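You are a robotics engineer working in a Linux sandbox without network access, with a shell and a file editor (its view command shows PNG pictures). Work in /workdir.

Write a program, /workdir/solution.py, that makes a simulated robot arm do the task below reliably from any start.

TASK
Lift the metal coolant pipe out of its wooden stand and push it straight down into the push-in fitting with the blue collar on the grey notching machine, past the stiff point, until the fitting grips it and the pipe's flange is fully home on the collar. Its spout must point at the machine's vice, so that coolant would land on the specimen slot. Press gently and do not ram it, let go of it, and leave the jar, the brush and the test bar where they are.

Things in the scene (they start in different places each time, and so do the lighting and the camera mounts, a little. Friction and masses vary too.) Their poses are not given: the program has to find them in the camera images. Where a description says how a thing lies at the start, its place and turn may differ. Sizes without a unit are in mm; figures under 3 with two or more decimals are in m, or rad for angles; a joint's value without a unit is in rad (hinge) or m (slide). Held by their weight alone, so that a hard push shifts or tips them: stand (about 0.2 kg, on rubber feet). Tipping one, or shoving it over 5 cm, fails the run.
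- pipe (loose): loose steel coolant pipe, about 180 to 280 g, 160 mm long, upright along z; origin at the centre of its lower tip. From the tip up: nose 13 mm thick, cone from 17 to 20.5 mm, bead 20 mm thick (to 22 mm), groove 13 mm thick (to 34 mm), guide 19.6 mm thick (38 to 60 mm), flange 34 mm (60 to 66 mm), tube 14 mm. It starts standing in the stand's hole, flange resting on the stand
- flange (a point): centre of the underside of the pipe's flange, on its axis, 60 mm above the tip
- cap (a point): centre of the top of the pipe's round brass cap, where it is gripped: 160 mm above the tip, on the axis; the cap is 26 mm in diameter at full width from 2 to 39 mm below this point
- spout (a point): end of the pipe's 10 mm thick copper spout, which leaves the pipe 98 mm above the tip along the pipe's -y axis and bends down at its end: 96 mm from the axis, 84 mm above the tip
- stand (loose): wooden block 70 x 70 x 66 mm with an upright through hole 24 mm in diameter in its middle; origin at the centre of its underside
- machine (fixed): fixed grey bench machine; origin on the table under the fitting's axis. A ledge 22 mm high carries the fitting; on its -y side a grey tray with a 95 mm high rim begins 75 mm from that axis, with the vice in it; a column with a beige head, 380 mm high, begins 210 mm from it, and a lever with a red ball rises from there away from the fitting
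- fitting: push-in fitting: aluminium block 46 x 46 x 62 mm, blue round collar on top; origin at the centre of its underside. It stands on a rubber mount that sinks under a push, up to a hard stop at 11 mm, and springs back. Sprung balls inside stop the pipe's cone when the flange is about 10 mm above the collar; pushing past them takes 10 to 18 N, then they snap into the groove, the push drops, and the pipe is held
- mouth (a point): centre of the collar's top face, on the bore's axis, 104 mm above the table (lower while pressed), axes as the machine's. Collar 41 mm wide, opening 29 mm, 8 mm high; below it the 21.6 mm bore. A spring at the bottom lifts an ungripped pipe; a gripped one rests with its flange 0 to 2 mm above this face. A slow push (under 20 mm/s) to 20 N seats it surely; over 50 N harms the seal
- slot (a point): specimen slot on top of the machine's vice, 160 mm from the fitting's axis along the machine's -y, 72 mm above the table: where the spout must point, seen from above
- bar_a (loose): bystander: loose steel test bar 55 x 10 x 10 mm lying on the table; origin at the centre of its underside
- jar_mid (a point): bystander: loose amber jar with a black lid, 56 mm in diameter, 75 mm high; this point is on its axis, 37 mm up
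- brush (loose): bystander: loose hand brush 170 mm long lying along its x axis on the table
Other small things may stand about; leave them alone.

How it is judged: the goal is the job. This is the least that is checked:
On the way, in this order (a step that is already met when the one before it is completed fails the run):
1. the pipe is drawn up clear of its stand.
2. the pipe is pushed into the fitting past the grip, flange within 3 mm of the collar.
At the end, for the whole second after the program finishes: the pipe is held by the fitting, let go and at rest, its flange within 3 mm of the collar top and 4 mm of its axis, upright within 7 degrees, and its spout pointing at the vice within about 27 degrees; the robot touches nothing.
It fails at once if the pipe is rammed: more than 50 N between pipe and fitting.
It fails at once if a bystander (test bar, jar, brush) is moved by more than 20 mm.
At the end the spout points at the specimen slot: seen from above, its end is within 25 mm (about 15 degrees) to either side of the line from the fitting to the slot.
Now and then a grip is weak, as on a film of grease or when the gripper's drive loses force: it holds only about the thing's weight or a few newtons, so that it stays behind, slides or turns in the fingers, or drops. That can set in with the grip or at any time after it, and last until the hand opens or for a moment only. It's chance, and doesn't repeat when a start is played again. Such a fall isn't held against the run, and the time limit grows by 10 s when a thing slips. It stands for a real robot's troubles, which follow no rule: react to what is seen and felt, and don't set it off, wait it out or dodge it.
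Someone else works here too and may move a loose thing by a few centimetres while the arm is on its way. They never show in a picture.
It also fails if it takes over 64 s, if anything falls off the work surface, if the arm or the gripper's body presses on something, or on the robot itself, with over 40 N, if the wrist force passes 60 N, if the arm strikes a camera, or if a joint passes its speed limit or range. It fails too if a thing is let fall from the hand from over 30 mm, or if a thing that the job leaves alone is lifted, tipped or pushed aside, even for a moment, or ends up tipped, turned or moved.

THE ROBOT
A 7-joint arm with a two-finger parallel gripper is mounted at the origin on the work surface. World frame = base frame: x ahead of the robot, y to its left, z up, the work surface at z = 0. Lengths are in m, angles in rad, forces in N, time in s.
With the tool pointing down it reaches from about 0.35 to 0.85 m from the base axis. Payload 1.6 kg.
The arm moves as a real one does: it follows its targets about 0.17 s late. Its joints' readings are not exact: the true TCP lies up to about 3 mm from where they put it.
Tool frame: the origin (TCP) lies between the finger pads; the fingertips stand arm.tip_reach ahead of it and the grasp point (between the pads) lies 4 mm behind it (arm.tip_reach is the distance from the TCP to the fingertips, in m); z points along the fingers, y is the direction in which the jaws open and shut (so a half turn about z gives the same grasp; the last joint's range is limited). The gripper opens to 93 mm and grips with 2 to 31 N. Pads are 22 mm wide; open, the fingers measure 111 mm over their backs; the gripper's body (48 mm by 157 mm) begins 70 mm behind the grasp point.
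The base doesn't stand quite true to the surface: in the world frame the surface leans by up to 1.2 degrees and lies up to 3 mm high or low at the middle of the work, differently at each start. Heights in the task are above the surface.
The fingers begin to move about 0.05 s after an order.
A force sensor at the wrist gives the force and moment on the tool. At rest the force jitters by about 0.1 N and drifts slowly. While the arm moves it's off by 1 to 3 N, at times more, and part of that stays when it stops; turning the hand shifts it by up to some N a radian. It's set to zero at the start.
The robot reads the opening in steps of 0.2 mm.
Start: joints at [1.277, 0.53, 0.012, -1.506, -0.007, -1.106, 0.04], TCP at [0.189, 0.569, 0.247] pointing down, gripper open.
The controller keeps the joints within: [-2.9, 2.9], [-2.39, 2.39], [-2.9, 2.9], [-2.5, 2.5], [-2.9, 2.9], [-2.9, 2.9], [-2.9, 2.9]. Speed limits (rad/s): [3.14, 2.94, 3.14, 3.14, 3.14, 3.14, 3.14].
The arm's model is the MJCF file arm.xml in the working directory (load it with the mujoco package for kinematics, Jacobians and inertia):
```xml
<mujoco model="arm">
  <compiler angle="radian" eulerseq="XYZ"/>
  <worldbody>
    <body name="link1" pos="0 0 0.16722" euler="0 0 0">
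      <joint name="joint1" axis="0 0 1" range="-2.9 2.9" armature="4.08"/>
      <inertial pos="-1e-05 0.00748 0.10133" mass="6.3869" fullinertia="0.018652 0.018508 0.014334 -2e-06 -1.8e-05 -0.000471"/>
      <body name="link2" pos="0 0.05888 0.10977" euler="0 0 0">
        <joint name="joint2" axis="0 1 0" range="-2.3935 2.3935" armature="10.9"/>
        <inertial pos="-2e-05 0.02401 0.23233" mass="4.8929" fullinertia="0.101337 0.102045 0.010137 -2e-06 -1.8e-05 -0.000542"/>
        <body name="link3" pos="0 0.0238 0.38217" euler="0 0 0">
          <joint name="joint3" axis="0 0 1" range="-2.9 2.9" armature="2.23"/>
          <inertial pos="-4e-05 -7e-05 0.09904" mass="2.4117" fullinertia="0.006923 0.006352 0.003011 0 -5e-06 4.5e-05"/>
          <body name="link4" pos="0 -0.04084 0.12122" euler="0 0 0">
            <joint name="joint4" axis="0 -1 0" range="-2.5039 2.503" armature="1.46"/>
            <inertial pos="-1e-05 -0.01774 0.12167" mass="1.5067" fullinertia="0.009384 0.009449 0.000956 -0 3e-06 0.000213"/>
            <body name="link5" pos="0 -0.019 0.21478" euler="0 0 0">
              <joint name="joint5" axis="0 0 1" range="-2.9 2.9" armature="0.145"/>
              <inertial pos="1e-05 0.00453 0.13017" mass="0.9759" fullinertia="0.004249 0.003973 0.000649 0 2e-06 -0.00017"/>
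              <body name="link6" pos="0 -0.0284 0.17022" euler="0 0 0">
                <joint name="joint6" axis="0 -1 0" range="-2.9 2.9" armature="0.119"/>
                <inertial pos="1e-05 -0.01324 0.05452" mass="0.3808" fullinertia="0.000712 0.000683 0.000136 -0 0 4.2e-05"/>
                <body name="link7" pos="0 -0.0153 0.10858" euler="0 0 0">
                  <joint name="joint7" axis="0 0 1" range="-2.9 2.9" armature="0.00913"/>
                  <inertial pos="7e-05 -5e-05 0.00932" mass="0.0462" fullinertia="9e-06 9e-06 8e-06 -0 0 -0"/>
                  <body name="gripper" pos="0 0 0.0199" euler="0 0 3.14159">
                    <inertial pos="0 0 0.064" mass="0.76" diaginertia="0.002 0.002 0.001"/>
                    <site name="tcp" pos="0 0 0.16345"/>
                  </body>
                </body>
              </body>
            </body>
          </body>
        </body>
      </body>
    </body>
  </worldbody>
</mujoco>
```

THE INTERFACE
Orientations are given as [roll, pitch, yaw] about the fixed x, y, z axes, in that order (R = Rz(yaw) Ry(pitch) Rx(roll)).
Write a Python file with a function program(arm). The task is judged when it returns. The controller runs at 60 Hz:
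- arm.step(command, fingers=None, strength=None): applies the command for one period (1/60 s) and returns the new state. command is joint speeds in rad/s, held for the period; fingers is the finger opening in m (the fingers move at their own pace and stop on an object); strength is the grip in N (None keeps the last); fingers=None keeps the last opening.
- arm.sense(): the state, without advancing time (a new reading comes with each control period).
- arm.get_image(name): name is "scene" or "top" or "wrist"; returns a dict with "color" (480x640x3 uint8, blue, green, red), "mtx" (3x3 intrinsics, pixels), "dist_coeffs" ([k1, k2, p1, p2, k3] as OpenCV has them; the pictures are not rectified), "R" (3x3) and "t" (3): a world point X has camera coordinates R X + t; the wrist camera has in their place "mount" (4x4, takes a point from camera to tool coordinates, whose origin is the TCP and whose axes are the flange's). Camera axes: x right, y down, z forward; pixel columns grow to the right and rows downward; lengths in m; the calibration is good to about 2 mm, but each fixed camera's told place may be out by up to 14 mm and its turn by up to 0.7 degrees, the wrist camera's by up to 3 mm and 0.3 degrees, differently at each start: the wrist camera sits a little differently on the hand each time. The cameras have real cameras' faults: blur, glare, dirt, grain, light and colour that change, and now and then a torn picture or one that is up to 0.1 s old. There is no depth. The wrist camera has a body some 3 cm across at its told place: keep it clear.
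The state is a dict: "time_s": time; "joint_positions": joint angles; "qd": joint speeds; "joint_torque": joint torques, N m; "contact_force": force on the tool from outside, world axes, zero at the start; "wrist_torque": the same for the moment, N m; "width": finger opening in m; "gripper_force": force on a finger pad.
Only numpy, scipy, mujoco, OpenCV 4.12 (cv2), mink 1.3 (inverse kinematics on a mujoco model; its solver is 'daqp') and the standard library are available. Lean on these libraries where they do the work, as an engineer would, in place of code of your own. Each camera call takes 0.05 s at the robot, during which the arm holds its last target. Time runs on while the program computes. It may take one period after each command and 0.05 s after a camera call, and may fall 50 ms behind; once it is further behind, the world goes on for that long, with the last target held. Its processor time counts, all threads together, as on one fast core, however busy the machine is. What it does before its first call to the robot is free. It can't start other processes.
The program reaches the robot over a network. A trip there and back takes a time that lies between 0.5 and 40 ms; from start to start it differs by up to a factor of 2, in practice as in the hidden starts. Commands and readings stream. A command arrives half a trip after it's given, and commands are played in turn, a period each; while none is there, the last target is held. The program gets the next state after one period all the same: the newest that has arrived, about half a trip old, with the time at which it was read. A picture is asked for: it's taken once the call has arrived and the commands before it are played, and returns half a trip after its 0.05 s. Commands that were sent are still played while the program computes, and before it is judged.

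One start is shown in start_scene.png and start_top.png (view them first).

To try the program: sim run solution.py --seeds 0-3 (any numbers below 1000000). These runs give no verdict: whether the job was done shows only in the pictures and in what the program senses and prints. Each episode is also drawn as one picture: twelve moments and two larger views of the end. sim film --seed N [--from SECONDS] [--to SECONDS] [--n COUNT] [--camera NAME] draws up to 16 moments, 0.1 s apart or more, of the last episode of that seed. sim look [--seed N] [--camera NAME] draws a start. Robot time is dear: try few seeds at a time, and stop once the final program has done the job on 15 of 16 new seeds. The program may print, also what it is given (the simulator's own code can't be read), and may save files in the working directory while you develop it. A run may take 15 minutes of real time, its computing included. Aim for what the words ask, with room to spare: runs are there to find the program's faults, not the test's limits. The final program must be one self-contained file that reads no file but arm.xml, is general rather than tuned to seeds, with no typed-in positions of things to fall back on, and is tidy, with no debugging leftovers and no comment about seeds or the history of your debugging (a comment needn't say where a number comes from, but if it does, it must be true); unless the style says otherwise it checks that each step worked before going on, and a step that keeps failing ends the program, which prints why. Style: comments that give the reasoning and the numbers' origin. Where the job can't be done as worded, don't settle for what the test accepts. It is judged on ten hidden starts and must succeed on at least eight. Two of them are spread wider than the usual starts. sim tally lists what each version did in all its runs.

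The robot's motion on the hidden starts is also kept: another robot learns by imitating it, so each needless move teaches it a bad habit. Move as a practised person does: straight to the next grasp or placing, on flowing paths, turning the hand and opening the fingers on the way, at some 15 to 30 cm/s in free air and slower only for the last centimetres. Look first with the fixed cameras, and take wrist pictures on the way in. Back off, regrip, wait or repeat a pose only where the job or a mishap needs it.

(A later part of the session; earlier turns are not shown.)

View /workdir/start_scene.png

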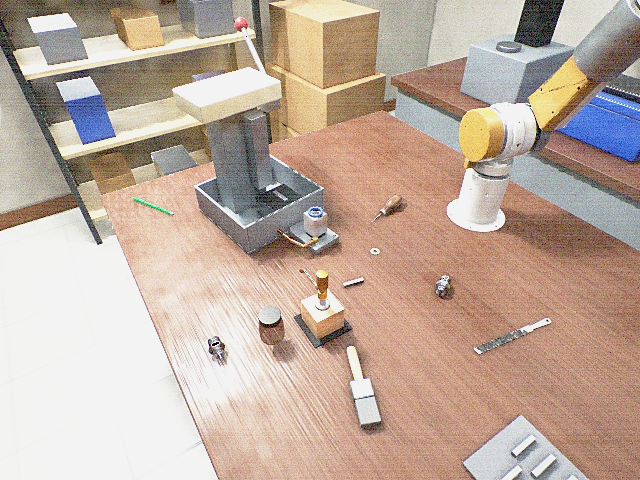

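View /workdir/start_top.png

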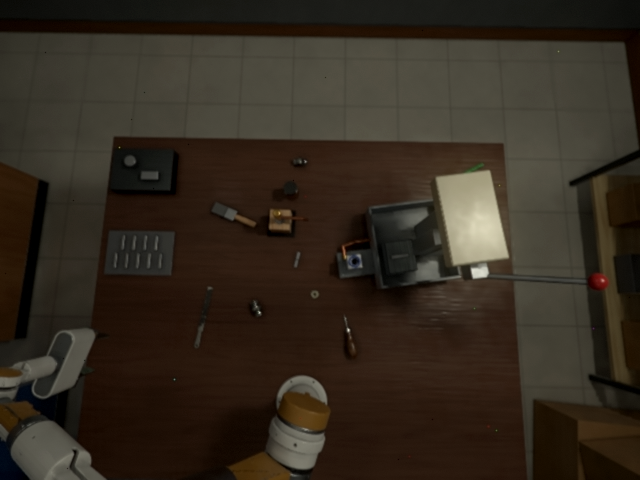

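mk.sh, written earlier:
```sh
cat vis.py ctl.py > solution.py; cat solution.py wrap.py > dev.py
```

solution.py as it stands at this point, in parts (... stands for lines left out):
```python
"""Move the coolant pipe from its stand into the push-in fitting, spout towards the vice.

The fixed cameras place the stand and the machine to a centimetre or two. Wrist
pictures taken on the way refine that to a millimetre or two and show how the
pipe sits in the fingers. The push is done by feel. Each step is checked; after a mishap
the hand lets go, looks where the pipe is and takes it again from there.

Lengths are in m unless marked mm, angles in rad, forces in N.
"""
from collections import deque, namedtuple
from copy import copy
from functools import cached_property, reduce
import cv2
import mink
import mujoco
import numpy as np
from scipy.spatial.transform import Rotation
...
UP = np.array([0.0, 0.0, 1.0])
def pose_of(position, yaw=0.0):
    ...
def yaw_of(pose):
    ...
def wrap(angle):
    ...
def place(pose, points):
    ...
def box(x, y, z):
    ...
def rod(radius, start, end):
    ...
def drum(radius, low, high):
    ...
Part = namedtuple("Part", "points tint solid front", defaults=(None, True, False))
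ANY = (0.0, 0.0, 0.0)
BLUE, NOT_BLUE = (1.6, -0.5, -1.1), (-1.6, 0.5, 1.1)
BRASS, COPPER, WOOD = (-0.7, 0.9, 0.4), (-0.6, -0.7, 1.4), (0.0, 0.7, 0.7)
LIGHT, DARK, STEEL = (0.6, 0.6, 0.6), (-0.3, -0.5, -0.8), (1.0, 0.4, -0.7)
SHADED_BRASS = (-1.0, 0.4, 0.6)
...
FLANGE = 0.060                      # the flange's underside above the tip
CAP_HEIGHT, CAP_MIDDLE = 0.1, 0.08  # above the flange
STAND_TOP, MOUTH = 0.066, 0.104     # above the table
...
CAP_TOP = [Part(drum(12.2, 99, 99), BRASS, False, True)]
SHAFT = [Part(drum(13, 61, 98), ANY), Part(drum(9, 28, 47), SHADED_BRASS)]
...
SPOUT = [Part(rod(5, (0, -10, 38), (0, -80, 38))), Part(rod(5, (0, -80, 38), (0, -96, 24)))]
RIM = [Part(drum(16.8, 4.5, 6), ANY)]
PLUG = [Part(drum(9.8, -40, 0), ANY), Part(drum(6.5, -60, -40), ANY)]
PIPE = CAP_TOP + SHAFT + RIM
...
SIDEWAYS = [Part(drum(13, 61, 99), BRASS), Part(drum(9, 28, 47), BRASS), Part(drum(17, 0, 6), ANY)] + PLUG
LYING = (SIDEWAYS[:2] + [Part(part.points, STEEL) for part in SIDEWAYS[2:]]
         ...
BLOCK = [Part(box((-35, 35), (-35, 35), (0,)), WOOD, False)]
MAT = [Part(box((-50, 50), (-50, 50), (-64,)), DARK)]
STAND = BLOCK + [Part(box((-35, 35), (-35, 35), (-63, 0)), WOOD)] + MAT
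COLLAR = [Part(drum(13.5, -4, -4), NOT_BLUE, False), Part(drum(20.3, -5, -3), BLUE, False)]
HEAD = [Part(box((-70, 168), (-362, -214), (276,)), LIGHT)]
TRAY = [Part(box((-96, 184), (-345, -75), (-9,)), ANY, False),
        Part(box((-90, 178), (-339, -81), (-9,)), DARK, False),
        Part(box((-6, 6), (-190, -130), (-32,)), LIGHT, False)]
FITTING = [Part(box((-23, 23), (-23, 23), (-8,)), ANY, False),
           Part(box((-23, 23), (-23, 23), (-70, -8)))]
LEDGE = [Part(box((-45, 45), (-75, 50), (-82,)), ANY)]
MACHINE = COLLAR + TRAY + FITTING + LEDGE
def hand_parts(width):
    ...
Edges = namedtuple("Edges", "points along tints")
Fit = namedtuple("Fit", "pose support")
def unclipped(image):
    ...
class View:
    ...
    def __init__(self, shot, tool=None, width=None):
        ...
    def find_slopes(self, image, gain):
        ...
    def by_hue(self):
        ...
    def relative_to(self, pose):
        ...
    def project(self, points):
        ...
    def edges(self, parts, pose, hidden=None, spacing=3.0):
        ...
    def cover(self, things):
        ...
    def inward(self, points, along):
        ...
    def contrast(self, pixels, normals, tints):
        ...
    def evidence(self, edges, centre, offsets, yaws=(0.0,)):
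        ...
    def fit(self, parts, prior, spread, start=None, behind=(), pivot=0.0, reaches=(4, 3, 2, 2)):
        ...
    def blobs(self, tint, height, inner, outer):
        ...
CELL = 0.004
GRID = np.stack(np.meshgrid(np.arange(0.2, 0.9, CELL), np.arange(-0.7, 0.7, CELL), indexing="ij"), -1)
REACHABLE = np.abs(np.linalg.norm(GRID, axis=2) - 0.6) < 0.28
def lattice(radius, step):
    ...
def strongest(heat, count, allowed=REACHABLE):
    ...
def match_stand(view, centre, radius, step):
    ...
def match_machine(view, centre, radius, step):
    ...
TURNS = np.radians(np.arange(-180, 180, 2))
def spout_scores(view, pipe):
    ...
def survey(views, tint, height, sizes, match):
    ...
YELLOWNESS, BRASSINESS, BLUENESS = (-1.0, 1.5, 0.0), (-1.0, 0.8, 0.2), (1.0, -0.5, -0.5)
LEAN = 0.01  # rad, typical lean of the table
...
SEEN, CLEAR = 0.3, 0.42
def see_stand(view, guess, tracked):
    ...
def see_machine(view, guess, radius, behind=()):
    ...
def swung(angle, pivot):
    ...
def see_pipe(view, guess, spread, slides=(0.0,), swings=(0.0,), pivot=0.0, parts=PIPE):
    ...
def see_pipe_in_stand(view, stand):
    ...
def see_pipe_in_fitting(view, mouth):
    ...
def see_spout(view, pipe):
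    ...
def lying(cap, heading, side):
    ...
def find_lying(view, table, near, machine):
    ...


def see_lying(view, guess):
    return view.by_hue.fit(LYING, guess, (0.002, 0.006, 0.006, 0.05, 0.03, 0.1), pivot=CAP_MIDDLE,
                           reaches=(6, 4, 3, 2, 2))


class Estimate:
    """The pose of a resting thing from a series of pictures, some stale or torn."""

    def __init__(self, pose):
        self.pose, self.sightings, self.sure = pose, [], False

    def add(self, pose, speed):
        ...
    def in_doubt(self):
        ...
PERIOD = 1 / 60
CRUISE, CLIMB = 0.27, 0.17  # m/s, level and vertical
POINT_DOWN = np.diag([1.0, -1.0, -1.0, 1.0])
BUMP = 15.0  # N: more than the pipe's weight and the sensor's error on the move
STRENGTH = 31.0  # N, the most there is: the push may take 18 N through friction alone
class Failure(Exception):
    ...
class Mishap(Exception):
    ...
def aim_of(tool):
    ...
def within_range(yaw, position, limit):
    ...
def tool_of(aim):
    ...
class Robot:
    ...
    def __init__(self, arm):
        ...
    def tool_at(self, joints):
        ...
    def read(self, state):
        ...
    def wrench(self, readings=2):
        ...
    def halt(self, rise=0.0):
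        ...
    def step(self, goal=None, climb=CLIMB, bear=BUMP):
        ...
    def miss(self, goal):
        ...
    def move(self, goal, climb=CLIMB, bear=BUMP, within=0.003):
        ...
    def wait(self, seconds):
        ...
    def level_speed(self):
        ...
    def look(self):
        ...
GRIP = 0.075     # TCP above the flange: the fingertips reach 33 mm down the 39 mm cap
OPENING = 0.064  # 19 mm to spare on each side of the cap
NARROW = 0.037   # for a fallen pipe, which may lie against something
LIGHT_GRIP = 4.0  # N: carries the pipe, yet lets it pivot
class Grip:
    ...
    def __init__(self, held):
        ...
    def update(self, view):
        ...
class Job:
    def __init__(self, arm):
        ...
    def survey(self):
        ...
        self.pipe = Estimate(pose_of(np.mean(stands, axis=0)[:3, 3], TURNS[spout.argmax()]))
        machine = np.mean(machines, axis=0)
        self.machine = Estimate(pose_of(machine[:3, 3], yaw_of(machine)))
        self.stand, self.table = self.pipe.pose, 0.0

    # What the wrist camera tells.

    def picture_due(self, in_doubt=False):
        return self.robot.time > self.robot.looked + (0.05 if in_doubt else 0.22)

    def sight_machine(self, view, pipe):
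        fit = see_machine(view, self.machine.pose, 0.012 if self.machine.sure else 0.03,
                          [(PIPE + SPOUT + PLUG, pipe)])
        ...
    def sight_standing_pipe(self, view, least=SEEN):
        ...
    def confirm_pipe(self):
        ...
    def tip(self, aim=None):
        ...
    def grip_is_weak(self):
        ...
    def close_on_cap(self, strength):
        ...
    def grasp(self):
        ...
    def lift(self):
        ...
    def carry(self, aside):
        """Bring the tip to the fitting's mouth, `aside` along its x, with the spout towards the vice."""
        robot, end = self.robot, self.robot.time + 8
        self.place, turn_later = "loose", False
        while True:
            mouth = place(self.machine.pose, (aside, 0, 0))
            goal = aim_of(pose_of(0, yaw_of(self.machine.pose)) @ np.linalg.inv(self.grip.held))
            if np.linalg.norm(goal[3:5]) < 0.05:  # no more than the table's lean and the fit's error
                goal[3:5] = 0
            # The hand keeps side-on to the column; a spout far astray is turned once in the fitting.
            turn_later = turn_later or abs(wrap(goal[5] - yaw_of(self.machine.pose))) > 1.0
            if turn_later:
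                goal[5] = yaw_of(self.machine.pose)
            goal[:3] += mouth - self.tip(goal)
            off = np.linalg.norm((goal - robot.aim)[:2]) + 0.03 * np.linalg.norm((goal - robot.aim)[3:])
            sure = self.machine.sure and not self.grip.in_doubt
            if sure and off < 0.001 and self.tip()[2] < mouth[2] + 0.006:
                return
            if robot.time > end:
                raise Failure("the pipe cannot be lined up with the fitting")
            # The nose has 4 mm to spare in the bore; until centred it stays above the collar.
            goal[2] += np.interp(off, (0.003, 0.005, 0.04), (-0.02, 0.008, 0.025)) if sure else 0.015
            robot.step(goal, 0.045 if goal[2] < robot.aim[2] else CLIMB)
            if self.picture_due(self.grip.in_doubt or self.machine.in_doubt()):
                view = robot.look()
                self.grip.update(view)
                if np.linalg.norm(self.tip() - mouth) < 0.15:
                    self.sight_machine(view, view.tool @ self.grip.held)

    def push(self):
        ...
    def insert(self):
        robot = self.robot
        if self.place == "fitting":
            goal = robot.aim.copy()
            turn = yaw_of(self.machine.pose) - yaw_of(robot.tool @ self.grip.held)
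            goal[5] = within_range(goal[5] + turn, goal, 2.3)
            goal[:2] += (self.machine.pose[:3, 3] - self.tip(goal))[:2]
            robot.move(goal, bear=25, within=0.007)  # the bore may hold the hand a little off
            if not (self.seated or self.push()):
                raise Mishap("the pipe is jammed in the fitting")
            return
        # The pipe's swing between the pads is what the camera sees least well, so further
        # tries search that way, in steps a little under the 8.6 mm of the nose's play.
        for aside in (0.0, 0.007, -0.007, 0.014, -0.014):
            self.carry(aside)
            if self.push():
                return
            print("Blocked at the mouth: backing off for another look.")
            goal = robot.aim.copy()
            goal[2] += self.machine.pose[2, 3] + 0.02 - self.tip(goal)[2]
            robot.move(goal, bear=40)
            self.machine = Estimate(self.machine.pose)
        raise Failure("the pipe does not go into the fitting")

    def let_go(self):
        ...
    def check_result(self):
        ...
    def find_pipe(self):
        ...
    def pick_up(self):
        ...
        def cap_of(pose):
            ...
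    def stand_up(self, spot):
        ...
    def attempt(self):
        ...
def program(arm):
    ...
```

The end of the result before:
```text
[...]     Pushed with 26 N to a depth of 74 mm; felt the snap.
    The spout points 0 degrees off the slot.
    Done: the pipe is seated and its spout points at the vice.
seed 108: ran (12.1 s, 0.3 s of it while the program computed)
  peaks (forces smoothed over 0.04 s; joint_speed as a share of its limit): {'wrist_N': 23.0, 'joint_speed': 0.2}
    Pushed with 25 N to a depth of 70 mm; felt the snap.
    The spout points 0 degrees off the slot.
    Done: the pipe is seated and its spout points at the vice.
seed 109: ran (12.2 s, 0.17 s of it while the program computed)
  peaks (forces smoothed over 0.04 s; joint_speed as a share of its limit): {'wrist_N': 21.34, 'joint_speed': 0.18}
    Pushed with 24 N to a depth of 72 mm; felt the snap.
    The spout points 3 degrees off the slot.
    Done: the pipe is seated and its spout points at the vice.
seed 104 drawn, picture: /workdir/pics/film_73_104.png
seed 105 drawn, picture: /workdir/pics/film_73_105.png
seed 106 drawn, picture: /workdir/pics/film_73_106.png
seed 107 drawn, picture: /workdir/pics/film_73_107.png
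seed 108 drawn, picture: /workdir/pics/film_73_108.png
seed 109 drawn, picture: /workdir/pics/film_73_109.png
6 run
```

```bash
cd /workdir && sim film --seed 107 --from 3 --to 9 --n 16 --camera wrist; sim run dev.py --seeds 107 | grep -v "^  printed" | tee o.txt; k=$(grep "rec " o.txt | awk '{print $2}'); python an.py "R=load('$k'); fits(R); sheet(R,range(4,20))" | cut -c1-150 | head -40
```

View /workdir/z1.png

```text
picture: /workdir/pics/part_1_107.png
seed 107: ran (12.62 s, 0.11 s of it while the program computed)
  peaks (forces smoothed over 0.04 s; joint_speed as a share of its limit): {'wrist_N': 23.22, 'joint_speed': 0.24}
    Pushed with 25 N to a depth of 73 mm; felt the snap.
    The spout points 0 degrees off the slot.
    Done: the pipe is seated and its spout points at the vice.
    survey@0.0 grasp@0.0 lift@3.9 carry@4.6 push@6.3 let_go@9.8 check_result@10.4
    rec 43979
seed 107 drawn, picture: /workdir/pics/film_74_107.png
1 run
 2  2.42 stand   [528.5  58.9  60.5] [-0.3  1.1 27. ] 0.54  tcp [463.4 156.6 231.6]
 2  2.42 pipe    [529.1  59.1  59.8] [-0.1  0.1  0. ] 0.54  tcp [463.4 156.6 231.6]
 3  2.73 stand   [528.3  61.3  63.3] [ 0.6  0.5 27.4] 0.55  tcp [505.   94.2 223.7]
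 3  2.73 pipe    [528.2  61.6  62.1] [-0.1  0.   0. ] 0.67  tcp [505.   94.2 223.7]
 4  3.05 stand   [527.7  61.9  61.7] [ 0.2  0.9 28.1] 0.47  tcp [525.7  65.2 188.2]
 4  3.05 pipe    [527.4  62.2  61.1] [-0. -0. -0.] 0.64  tcp [525.7  65.2 188.2]
 5  3.37 stand   [527.6  62.1  58.2] [-0.3 -0.1 28.4] 0.46  tcp [528.7  62.3 164. ]
 5  3.37 pipe    [527.1  62.3  57.1] [-0. -0.  0.] 0.64  tcp [528.7  62.3 164. ]
 6  4.00 pipe    [526.9  61.7  62.1] [ 0.1  0.6 -4. ] 0.68  tcp [528.   62.3 137.4] held [-1.2  0.7 75.4] [0.1 0.7 0. ]
 7  4.33 pipe    [524.8  61.2  67.7] [ 0.   0.4 -4. ] 0.72  tcp [525.6  61.8 143.1] held [-0.4  0.6 75.3] [0.1 0.1 0. ]
 8  4.64 pipe    [526.2  61.5 116.3] [ 0.1  0.8 -4. ] 0.68  tcp [527.6  62.1 191.8] held [-1.6  0.7 75.5] [0.1 0.9 0. ]
 9  4.96 pipe    [525.7  52.  163.4] [ 0.1  0.5 -1.4] 0.68  tcp [526.6  52.6 238.5] held [-1.2  0.7 75. ] [0.1 0.7 0. ]
10  5.28 pipe    [517.1 -14.5 180.3] [0.  0.2 4. ] 0.70  tcp [517.6 -13.9 255.3] held [-1.   0.6 75.1] [0.  0.6 0. ]
11  5.59 pipe    [503.8 -98.9 181.4] [-0.1  0.3  5. ] 0.65  tcp [504.4 -98.3 256.5] held [-1.   0.5 75.1] [ 0.   0.5 -0. ]
11  5.59 machine [ 476.7 -214.5  100.8] [ 0.2 -0.2  6.1] 0.74  tcp [504.4 -98.3 256.5]
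12  5.92 pipe    [ 487.2 -175.7  179. ] [-0.   1.1  5. ] 0.68  tcp [ 488.8 -175.2  254. ] held [-1.9  0.3 75. ] [0.  1.2 0. ]
12  5.92 machine [ 477.  -213.1  104.4] [ 0.3 -0.1  6.7] 0.71  tcp [ 488.8 -175.2  254. ]
13  6.23 pipe    [ 479.3 -208.   174.2] [-0.1  1.2  5.3] 0.62  tcp [ 481.  -207.4  249.4] held [-2.1  0.3 75.2] [0.  1.4 0. ]
13  6.23 machine [ 477.4 -212.1  104.7] [-1.   0.1  7.2] 0.75  tcp [ 481.  -207.4  249.4]
14  7.50 pipe    [ 478.2 -213.2  118.5] [0.  1.2 5.7] 0.53  tcp [ 480.1 -212.6  194. ] held [-1.9  0.4 75.4] [0.  1.2 0. ]
15  7.78 pipe    [ 479.1 -213.2  114.4] [-0.   0.6  5.7] 0.50  tcp [ 480.2 -212.6  190. ] held [-1.3  0.4 75.6] [0.  0.7 0. ]
16  8.07 pipe    [ 478.7 -213.2  110.6] [-0.   0.8  5.7] 0.57  tcp [ 480.1 -212.6  186.1] held [-1.6  0.4 75.6] [0.  0.9 0. ]
17  8.36 pipe    [ 478.6 -213.2  106.7] [-0.   0.9  5.6] 0.55  tcp [ 480.1 -212.5  182.3] held [-1.7  0.4 75.6] [0. 1. 0.]
18  8.64 pipe    [ 478.7 -213.3  103.2] [-0.1  0.8  5.6] 0.56  tcp [ 480.  -212.5  178.9] held [-1.7  0.5 75.8] [0. 1. 0.]
19  8.93 pipe    [ 478.5 -213.1  100.4] [-0.1  1.   5.6] 0.56  tcp [ 480.2 -212.3  176. ] held [-2.1  0.4 75.6] [0.  1.3 0. ]
20  9.21 pipe    [ 477.8 -212.4   96.1] [-0.1  0.7  5.6] 0.66  tcp [ 479.1 -211.7  171.6] held [-1.6  0.4 75.5] [-0.   0.9  0. ]
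21  9.49 pipe    [ 477.8 -212.5   92.8] [-0.2  0.8  5.6] 0.65  tcp [ 479.2 -211.7  168.3] held [-1.7  0.4 75.5] [-0.  1.  0.]
22  9.68 pipe    [ 477.9 -212.7   91.4] [-0.2  0.9  5.7] 0.66  tcp [ 479.6 -211.9  166.8] held [-2.   0.4 75.4] [0.  1.2 0. ]
23 11.07 machine [ 478.6 -212.1  104.1] [-0.8  0.8  7. ] 0.70  tcp [ 480.9 -212.3  225.8]
23 11.07 pipe    [ 478.9 -211.7  107.6] [-0.5  2.5 -0. ] 0.66  tcp [ 480.9 -212.3  225.8]
24 11.17 machine [ 478.4 -211.9  104.6] [-1.1  0.7  7.2] 0.70  tcp [ 480.6 -212.2  230.3]
24 11.17 pipe    [ 479.4 -211.8  108. ] [-0.5  2.2 -0. ] 0.62  tcp [ 480.6 -212.2  230.3]
```

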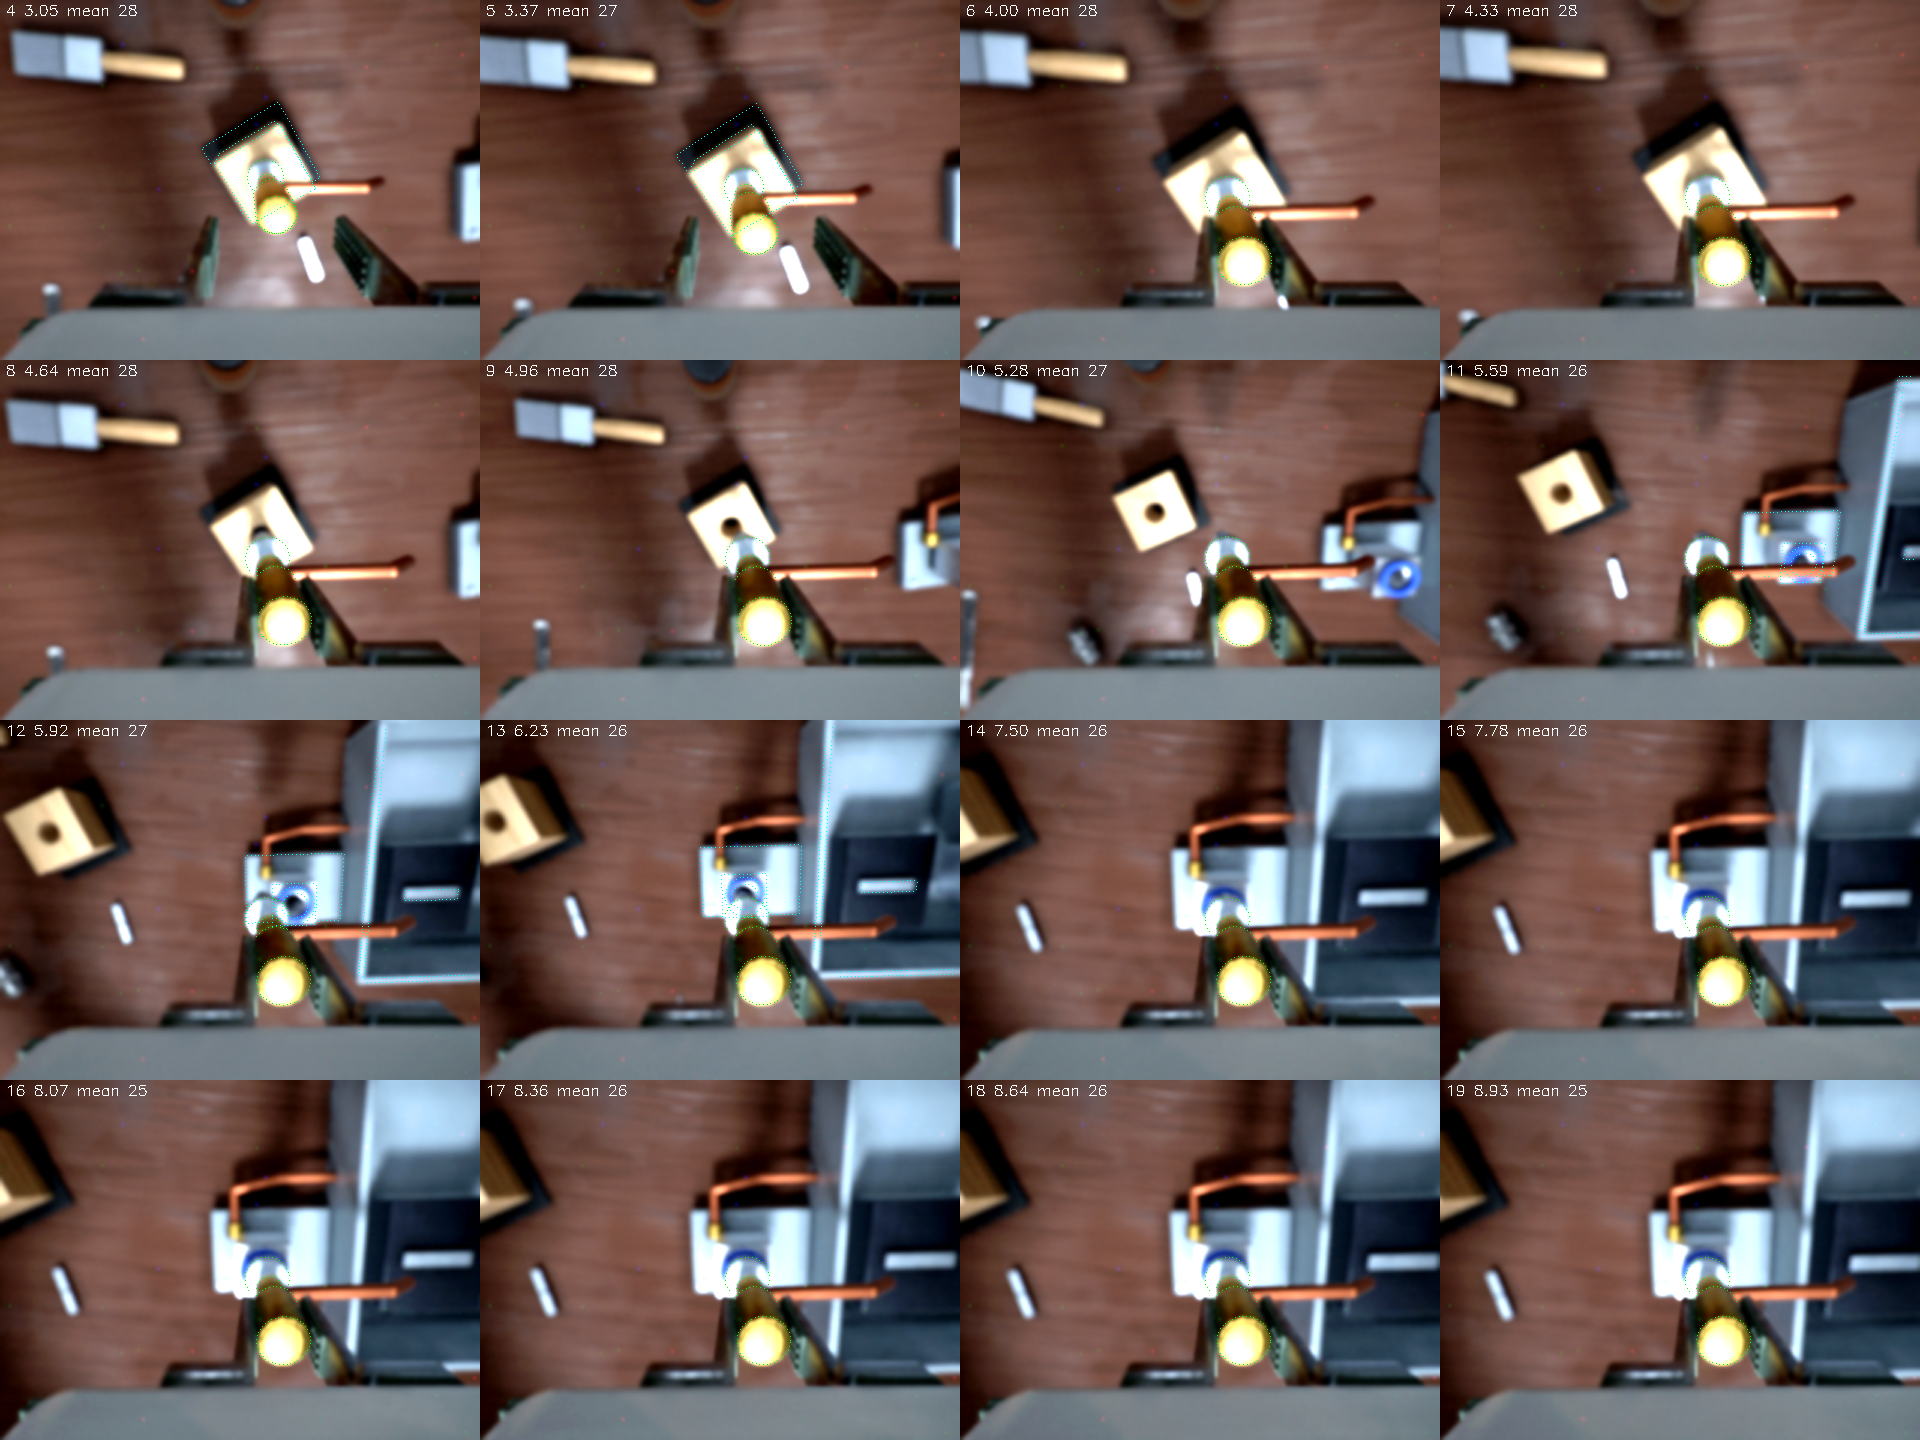

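View /workdir/pics/part_1_107.png

View /workdir/pics/film_73_107.png

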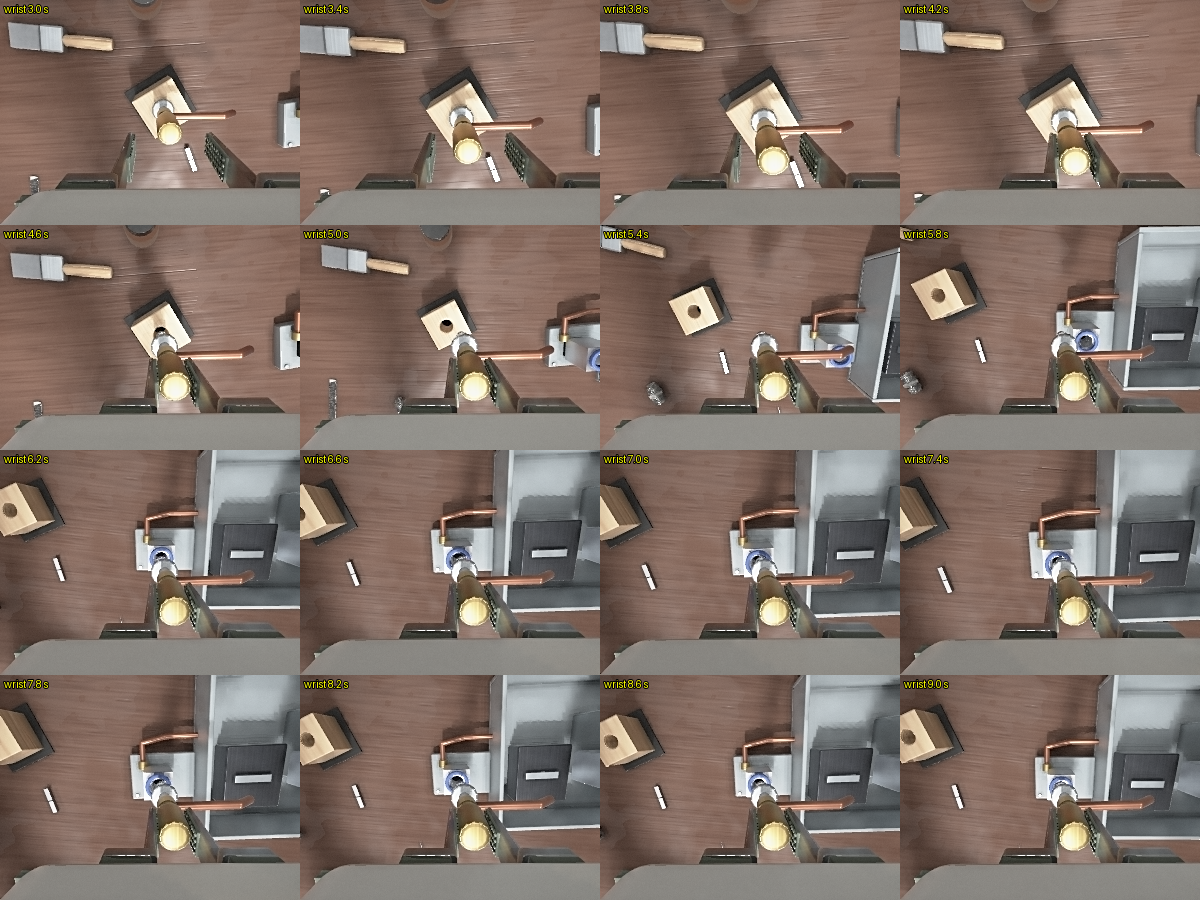

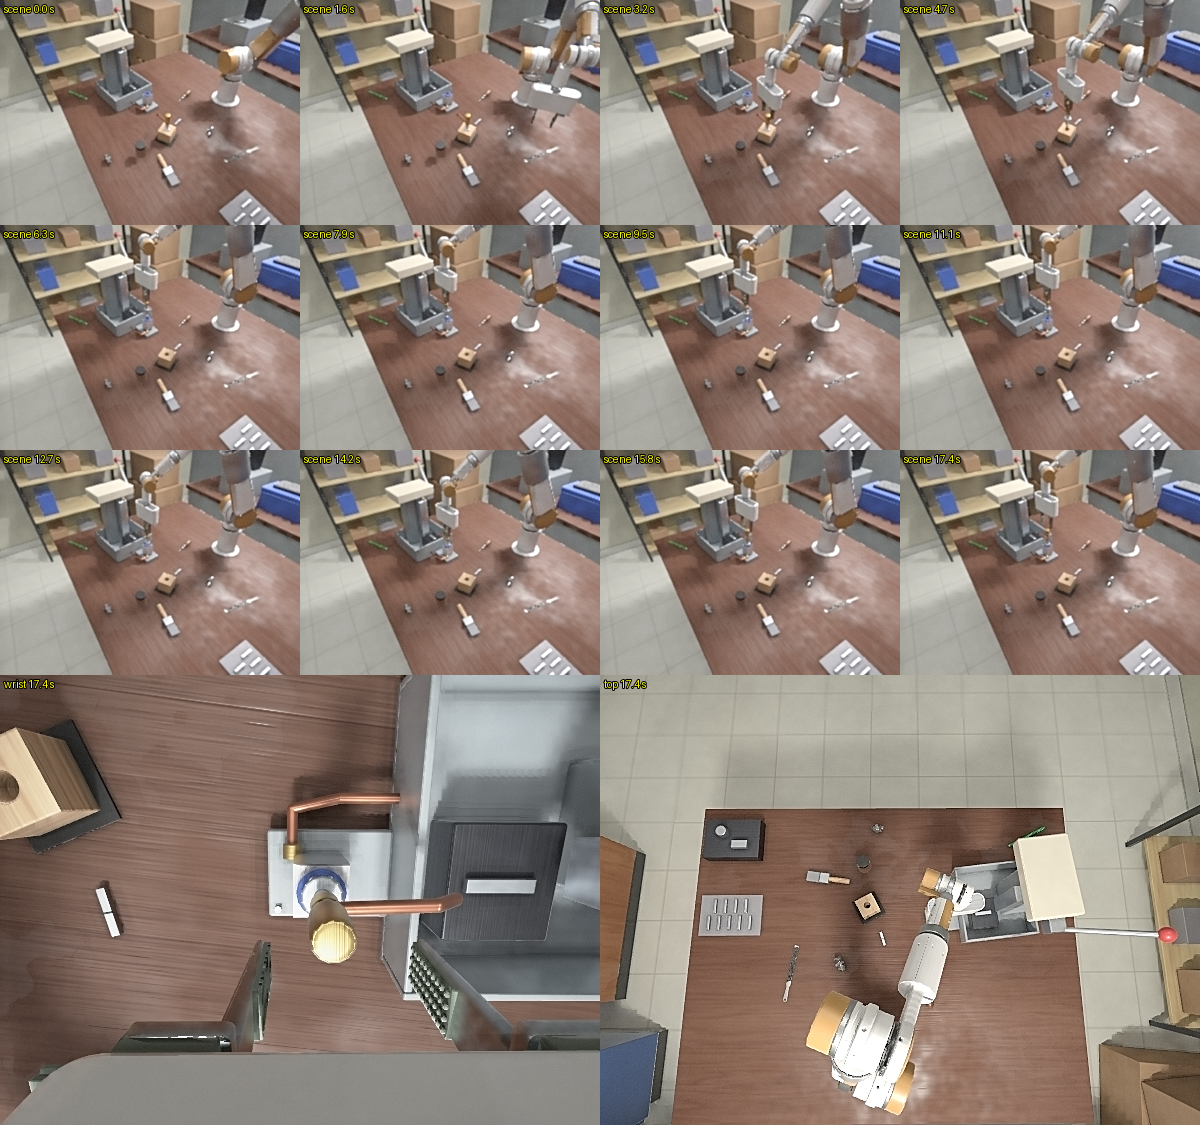

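```bash
cd /workdir && python an.py "
for k in ('43979','33889','13922','36571m'):
  R=load(k); T=dict(R['marks']); S=[s for s in R['states'] if T['push']-0.75<s['time_s']<T['push']+0.45]; P=[fk(s['joint_positions'])[:3,3] for s in S]
  m=[f for f in R['fits'] if f['kind']=='machine' and R['views'][f['view']]['t']<T['push']+0.1]; z=m[-1]['pose'][2,3]+0.135
  print(k,[(round(R['views'][f['view']]['t']-T['push'],2),(f['pose'][:2,3]*1000).round(1).tolist()) for f in m])
  for i in range(5,len(S),4): print('  %.2f v %.3f tip %.0f aim %.0f'%(S[i]['time_s']-T['push'],np.linalg.norm((P[i]-P[i-5])[:2])/(S[i]['time_s']-S[i-5]['time_s']),(P[i][2]-z)*1000,(S[i].get('aim',[0,0,np.nan])[2]-z)*1000),end=';')
  print()
"
```

```text
43979 [(-0.69, [476.7, -214.5]), (-0.37, [477.0, -213.1]), (-0.05, [477.4, -212.1])]
  -0.62 v 0.277 tip 17 aim 12;  -0.56 v 0.249 tip 16 aim 12;  -0.49 v 0.232 tip 15 aim 11;  -0.42 v 0.205 tip 14 aim 11;  -0.32 v 0.165 tip 14 aim 10;  -0.25 v 0.114 tip 13 aim 8;  -0.18 v 0.086 tip 12 aim 5;  -0.12 v 0.065 tip 10 aim 2;  -0.02 v 0.043 tip 6 aim -2;  0.05 v 0.022 tip 3 aim -5;  0.12 v 0.008 tip 0 aim -8;  0.18 v 0.006 tip -3 aim -11;  0.25 v 0.004 tip -6 aim -14;  0.32 v 0.002 tip -9 aim -17;  0.38 v 0.001 tip -12 aim -20;
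33889 [(-0.82, [439.3, -112.0]), (-0.5, [438.0, -101.1]), (-0.35, [436.2, -103.9]), (-0.03, [437.3, -100.6])]
  -0.65 v 0.261 tip 18 aim 14;  -0.58 v 0.265 tip 17 aim 14;  -0.48 v 0.246 tip 17 aim 14;  -0.42 v 0.209 tip 17 aim 14;  -0.32 v 0.168 tip 16 aim 12;  -0.25 v 0.129 tip 16 aim 9;  -0.18 v 0.092 tip 15 aim 6;  -0.12 v 0.055 tip 13 aim 3;  -0.02 v 0.023 tip 8 aim -1;  0.05 v 0.014 tip 4 aim -5;  0.12 v 0.005 tip 1 aim -8;  0.18 v 0.003 tip -2 aim -11;  0.25 v 0.004 tip -6 aim -14;  0.32 v 0.003 tip -9 aim -17;  0.38 v 0.001 tip -12 aim -20;  0.45 v 0.001 tip -15 aim -23;
13922 [(-1.11, [485.9, -39.1]), (-0.79, [483.0, -21.0]), (-0.64, [482.6, -20.7]), (-0.33, [483.1, -18.2]), (0.0, [482.6, -20.1])]
  -0.62 v 0.101 tip 19 aim 17;  -0.56 v 0.070 tip 19 aim 17;  -0.49 v 0.036 tip 19 aim 17;  -0.42 v 0.002 tip 19 aim 15;  -0.33 v 0.037 tip 18 aim nan;  -0.26 v 0.050 tip 16 aim 10;  -0.19 v 0.039 tip 14 aim 7;  -0.12 v 0.025 tip 12 aim 4;  -0.06 v 0.013 tip 9 aim -1;  0.05 v 0.005 tip 3 aim -4;  0.12 v 0.002 tip 0 aim -7;  0.18 v 0.002 tip -2 aim -10;  0.25 v 0.001 tip -5 aim -13;  0.32 v 0.001 tip -8 aim -16;  0.38 v 0.000 tip -11 aim -19;
36571m [(-0.7, [487.2, -168.8]), (-0.38, [489.1, -165.8]), (-0.07, [489.4, -165.4])]
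  -0.62 v 0.242 tip 17 aim 13;  -0.55 v 0.198 tip 16 aim 12;  -0.48 v 0.168 tip 15 aim 12;  -0.38 v 0.125 tip 14 aim nan;  -0.32 v 0.092 tip 13 aim 8;  -0.25 v 0.052 tip 12 aim 5;  -0.18 v 0.031 tip 11 aim 2;  -0.12 v 0.017 tip 8 aim -2;  -0.02 v 0.007 tip 3 aim -5;  0.05 v 0.001 tip -0 aim -8;  0.12 v 0.007 tip -3 aim -11;  0.18 v 0.007 tip -6 aim -14;  0.25 v 0.005 tip -9 aim -17;  0.32 v 0.004 tip -12 aim -20;  0.38 v 0.003 tip -15 aim -23;
```

```bash
cd /workdir && python - <<'E'
s=open('vis.py').read()
old=s[s.index('class Estimate'):]
new='''STEADY = 0.015  # m/s: below this, a picture that is 0.1 s old misleads by only some 2 mm


class Estimate:
    """The pose of a resting thing from a series of pictures, some stale or torn."""

    def __init__(self, pose):
        self.pose, self.sightings = pose, []
        self.sure = self.exact = False

    def add(self, pose, speed):
        """Take a sighting made at the hand's level speed: sure once two agree, exact if one was steady."""
        agreeing = [(old, old_speed) for old, old_speed in self.sightings[-2:]
                    # A fresh picture's date is good to some 20 ms.
                    if np.linalg.norm((old - pose)[:2, 3]) < 0.003 + 0.02 * max(speed, old_speed)
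                    and abs(wrap(yaw_of(old) - yaw_of(pose))) < 0.15]
        poses, speeds = (np.array(column) for column in zip(*agreeing, (pose, speed)))
        self.sure = bool(agreeing)
        self.exact = self.sure and speeds.min() < STEADY
        if agreeing or len(self.sightings) < 2:  # the first two improve on the fixed cameras as they are
            level = np.average(poses[:, :2, 3], axis=0, weights=1 / (speeds + STEADY) ** 2)
            turn = np.median([wrap(yaw_of(old) - yaw_of(pose)) for old in poses])
            self.pose = pose_of([*level, np.median(poses[:, 2, 3])], yaw_of(pose) + turn)
        self.sightings.append((pose, speed))

    def in_doubt(self):
        return len(self.sightings) > 1 and not self.sure
'''
s=s.replace(old,new)
s=s.replace('''pictures taken on the way refine that to a millimetre or two and show how the
pipe sits in the fingers. The push is done by feel. Each step is checked; after a mishap
the hand lets go, looks where the pipe is and takes it again from there.''','''pictures taken on the way refine that to a millimetre or two and show how the
pipe sits in the fingers. The push is done by feel. Each step is checked; after
a mishap the hand lets go, looks where the pipe is and takes it again from there.''')
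open('vis.py','w').write(s)
c=open('ctl.py').read()
def rep(a,b):
    global c
    assert c.count(a)==1,a
    c=c.replace(a,b)
rep('''            if sure and off < 0.001 and self.tip()[2] < mouth[2] + 0.006:''','''            if sure and self.machine.exact and off < 0.001 and self.tip()[2] < mouth[2] + 0.006:''')
rep('''            # The nose has 4 mm to spare in the bore; until centred it stays above the collar.
            goal[2] += np.interp(off, (0.003, 0.005, 0.04), (-0.02, 0.008, 0.025)) if sure else 0.015
''','''            # The nose has 4 mm to spare in the bore: it goes in once a steady picture shows it centred.
            lowest = -0.02 if self.machine.exact else -0.002
            goal[2] += np.interp(off, (0.003, 0.005, 0.04), (lowest, 0.008, 0.025)) if sure else 0.015
''')
rep('''            if self.picture_due(self.grip.in_doubt or self.machine.in_doubt()):
''','''            arrived = off < 0.003 and robot.level_speed() < STEADY and not self.machine.exact
            if self.picture_due(arrived or self.grip.in_doubt or self.machine.in_doubt()):
''')
rep('''        # The pipe's swing between the pads is what the camera sees least well, so further
        # tries search that way, in steps a little under the 8.6 mm of the nose's play.
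        for aside in (0.0, 0.007, -0.007, 0.014, -0.014):''','''        # The pipe's swing between the pads is what the camera sees least well. If a fresh look
        # doesn't help, the tries search that way, in steps under the nose's 8.6 mm of play.
        for aside in (0.0, 0.0, 0.007, -0.007, 0.014, -0.014):''')
rep("def picture_due(self, in_doubt=False):","def picture_due(self, urgent=False):")
rep("(0.05 if in_doubt else 0.22)","(0.05 if urgent else 0.22)")
open('ctl.py','w').write(c)
E
sh mk.sh; python -m pyflakes solution.py; awk 'length>120' solution.py; sim run dev.py --seeds 27-29 | grep -v "^  printed" | tee o.txt; python an.py "
K='$(grep 'rec ' o.txt | awk '{printf $2" "}')'.split(); plot(K)
for k in K:
  R=load(k); T=dict(R['marks']); print(k,[(round(R['views'][f['view']]['t']-T['push'],2),(f['pose'][:2,3]*1000).round(1).tolist()) for f in R['fits'] if f['kind']=='machine'])"
```

View /workdir/z2.png

```text
seed 27: ran (13.37 s, 0.07 s of it while the program computed)
  peaks (forces smoothed over 0.04 s; joint_speed as a share of its limit): {'wrist_N': 23.92, 'joint_speed': 0.34}
    Pushed with 25 N to a depth of 73 mm; felt the snap.
    The spout points 2 degrees off the slot.
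    Done: the pipe is seated and its spout points at the vice.
    survey@0.0 grasp@0.0 lift@4.1 carry@4.8 push@6.9 let_go@10.5 check_result@11.1
    rec 52281
seed 28: ran (12.6 s, 0.08 s of it while the program computed)
  peaks (forces smoothed over 0.04 s; joint_speed as a share of its limit): {'wrist_N': 23.53, 'joint_speed': 0.17}
    Pushed with 25 N to a depth of 71 mm; felt the snap.
    The spout points 0 degrees off the slot.
    Done: the pipe is seated and its spout points at the vice.
    survey@0.0 grasp@0.0 lift@3.2 carry@3.9 push@6.4 let_go@9.8 check_result@10.4
    rec 24425
seed 29: ran (12.85 s, 0.05 s of it while the program computed)
  peaks (forces smoothed over 0.04 s; joint_speed as a share of its limit): {'wrist_N': 23.62, 'joint_speed': 0.2}
    Pushed with 26 N to a depth of 74 mm; felt the snap.
    The spout points 0 degrees off the slot.
    Done: the pipe is seated and its spout points at the vice.
    survey@0.0 grasp@0.0 lift@3.3 carry@4.0 push@6.4 let_go@10.0 check_result@10.6
    rec 75093
seed 27 drawn, picture: /workdir/pics/film_77_27.png
seed 28 drawn, picture: /workdir/pics/film_77_28.png
seed 29 drawn, picture: /workdir/pics/film_77_29.png
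3 run
52281 [(-0.9, [501.0, -226.6]), (-0.58, [501.5, -226.1]), (-0.27, [501.6, -226.2]), (0.0, [501.7, -225.6]), (4.88, [501.9, -226.1]), (4.98, [502.0, -225.9])]
24425 [(-0.85, [546.1, -148.5]), (-0.53, [547.1, -147.0]), (-0.22, [548.4, -147.9]), (-0.03, [548.1, -146.2]), (4.67, [548.3, -145.9]), (4.78, [548.4, -145.8])]
75093 [(-0.75, [475.6, -211.1]), (-0.43, [475.5, -210.3]), (-0.12, [475.5, -209.4]), (0.0, [475.4, -209.4]), (4.92, [475.5, -209.8]), (5.03, [475.6, -209.6])]
```

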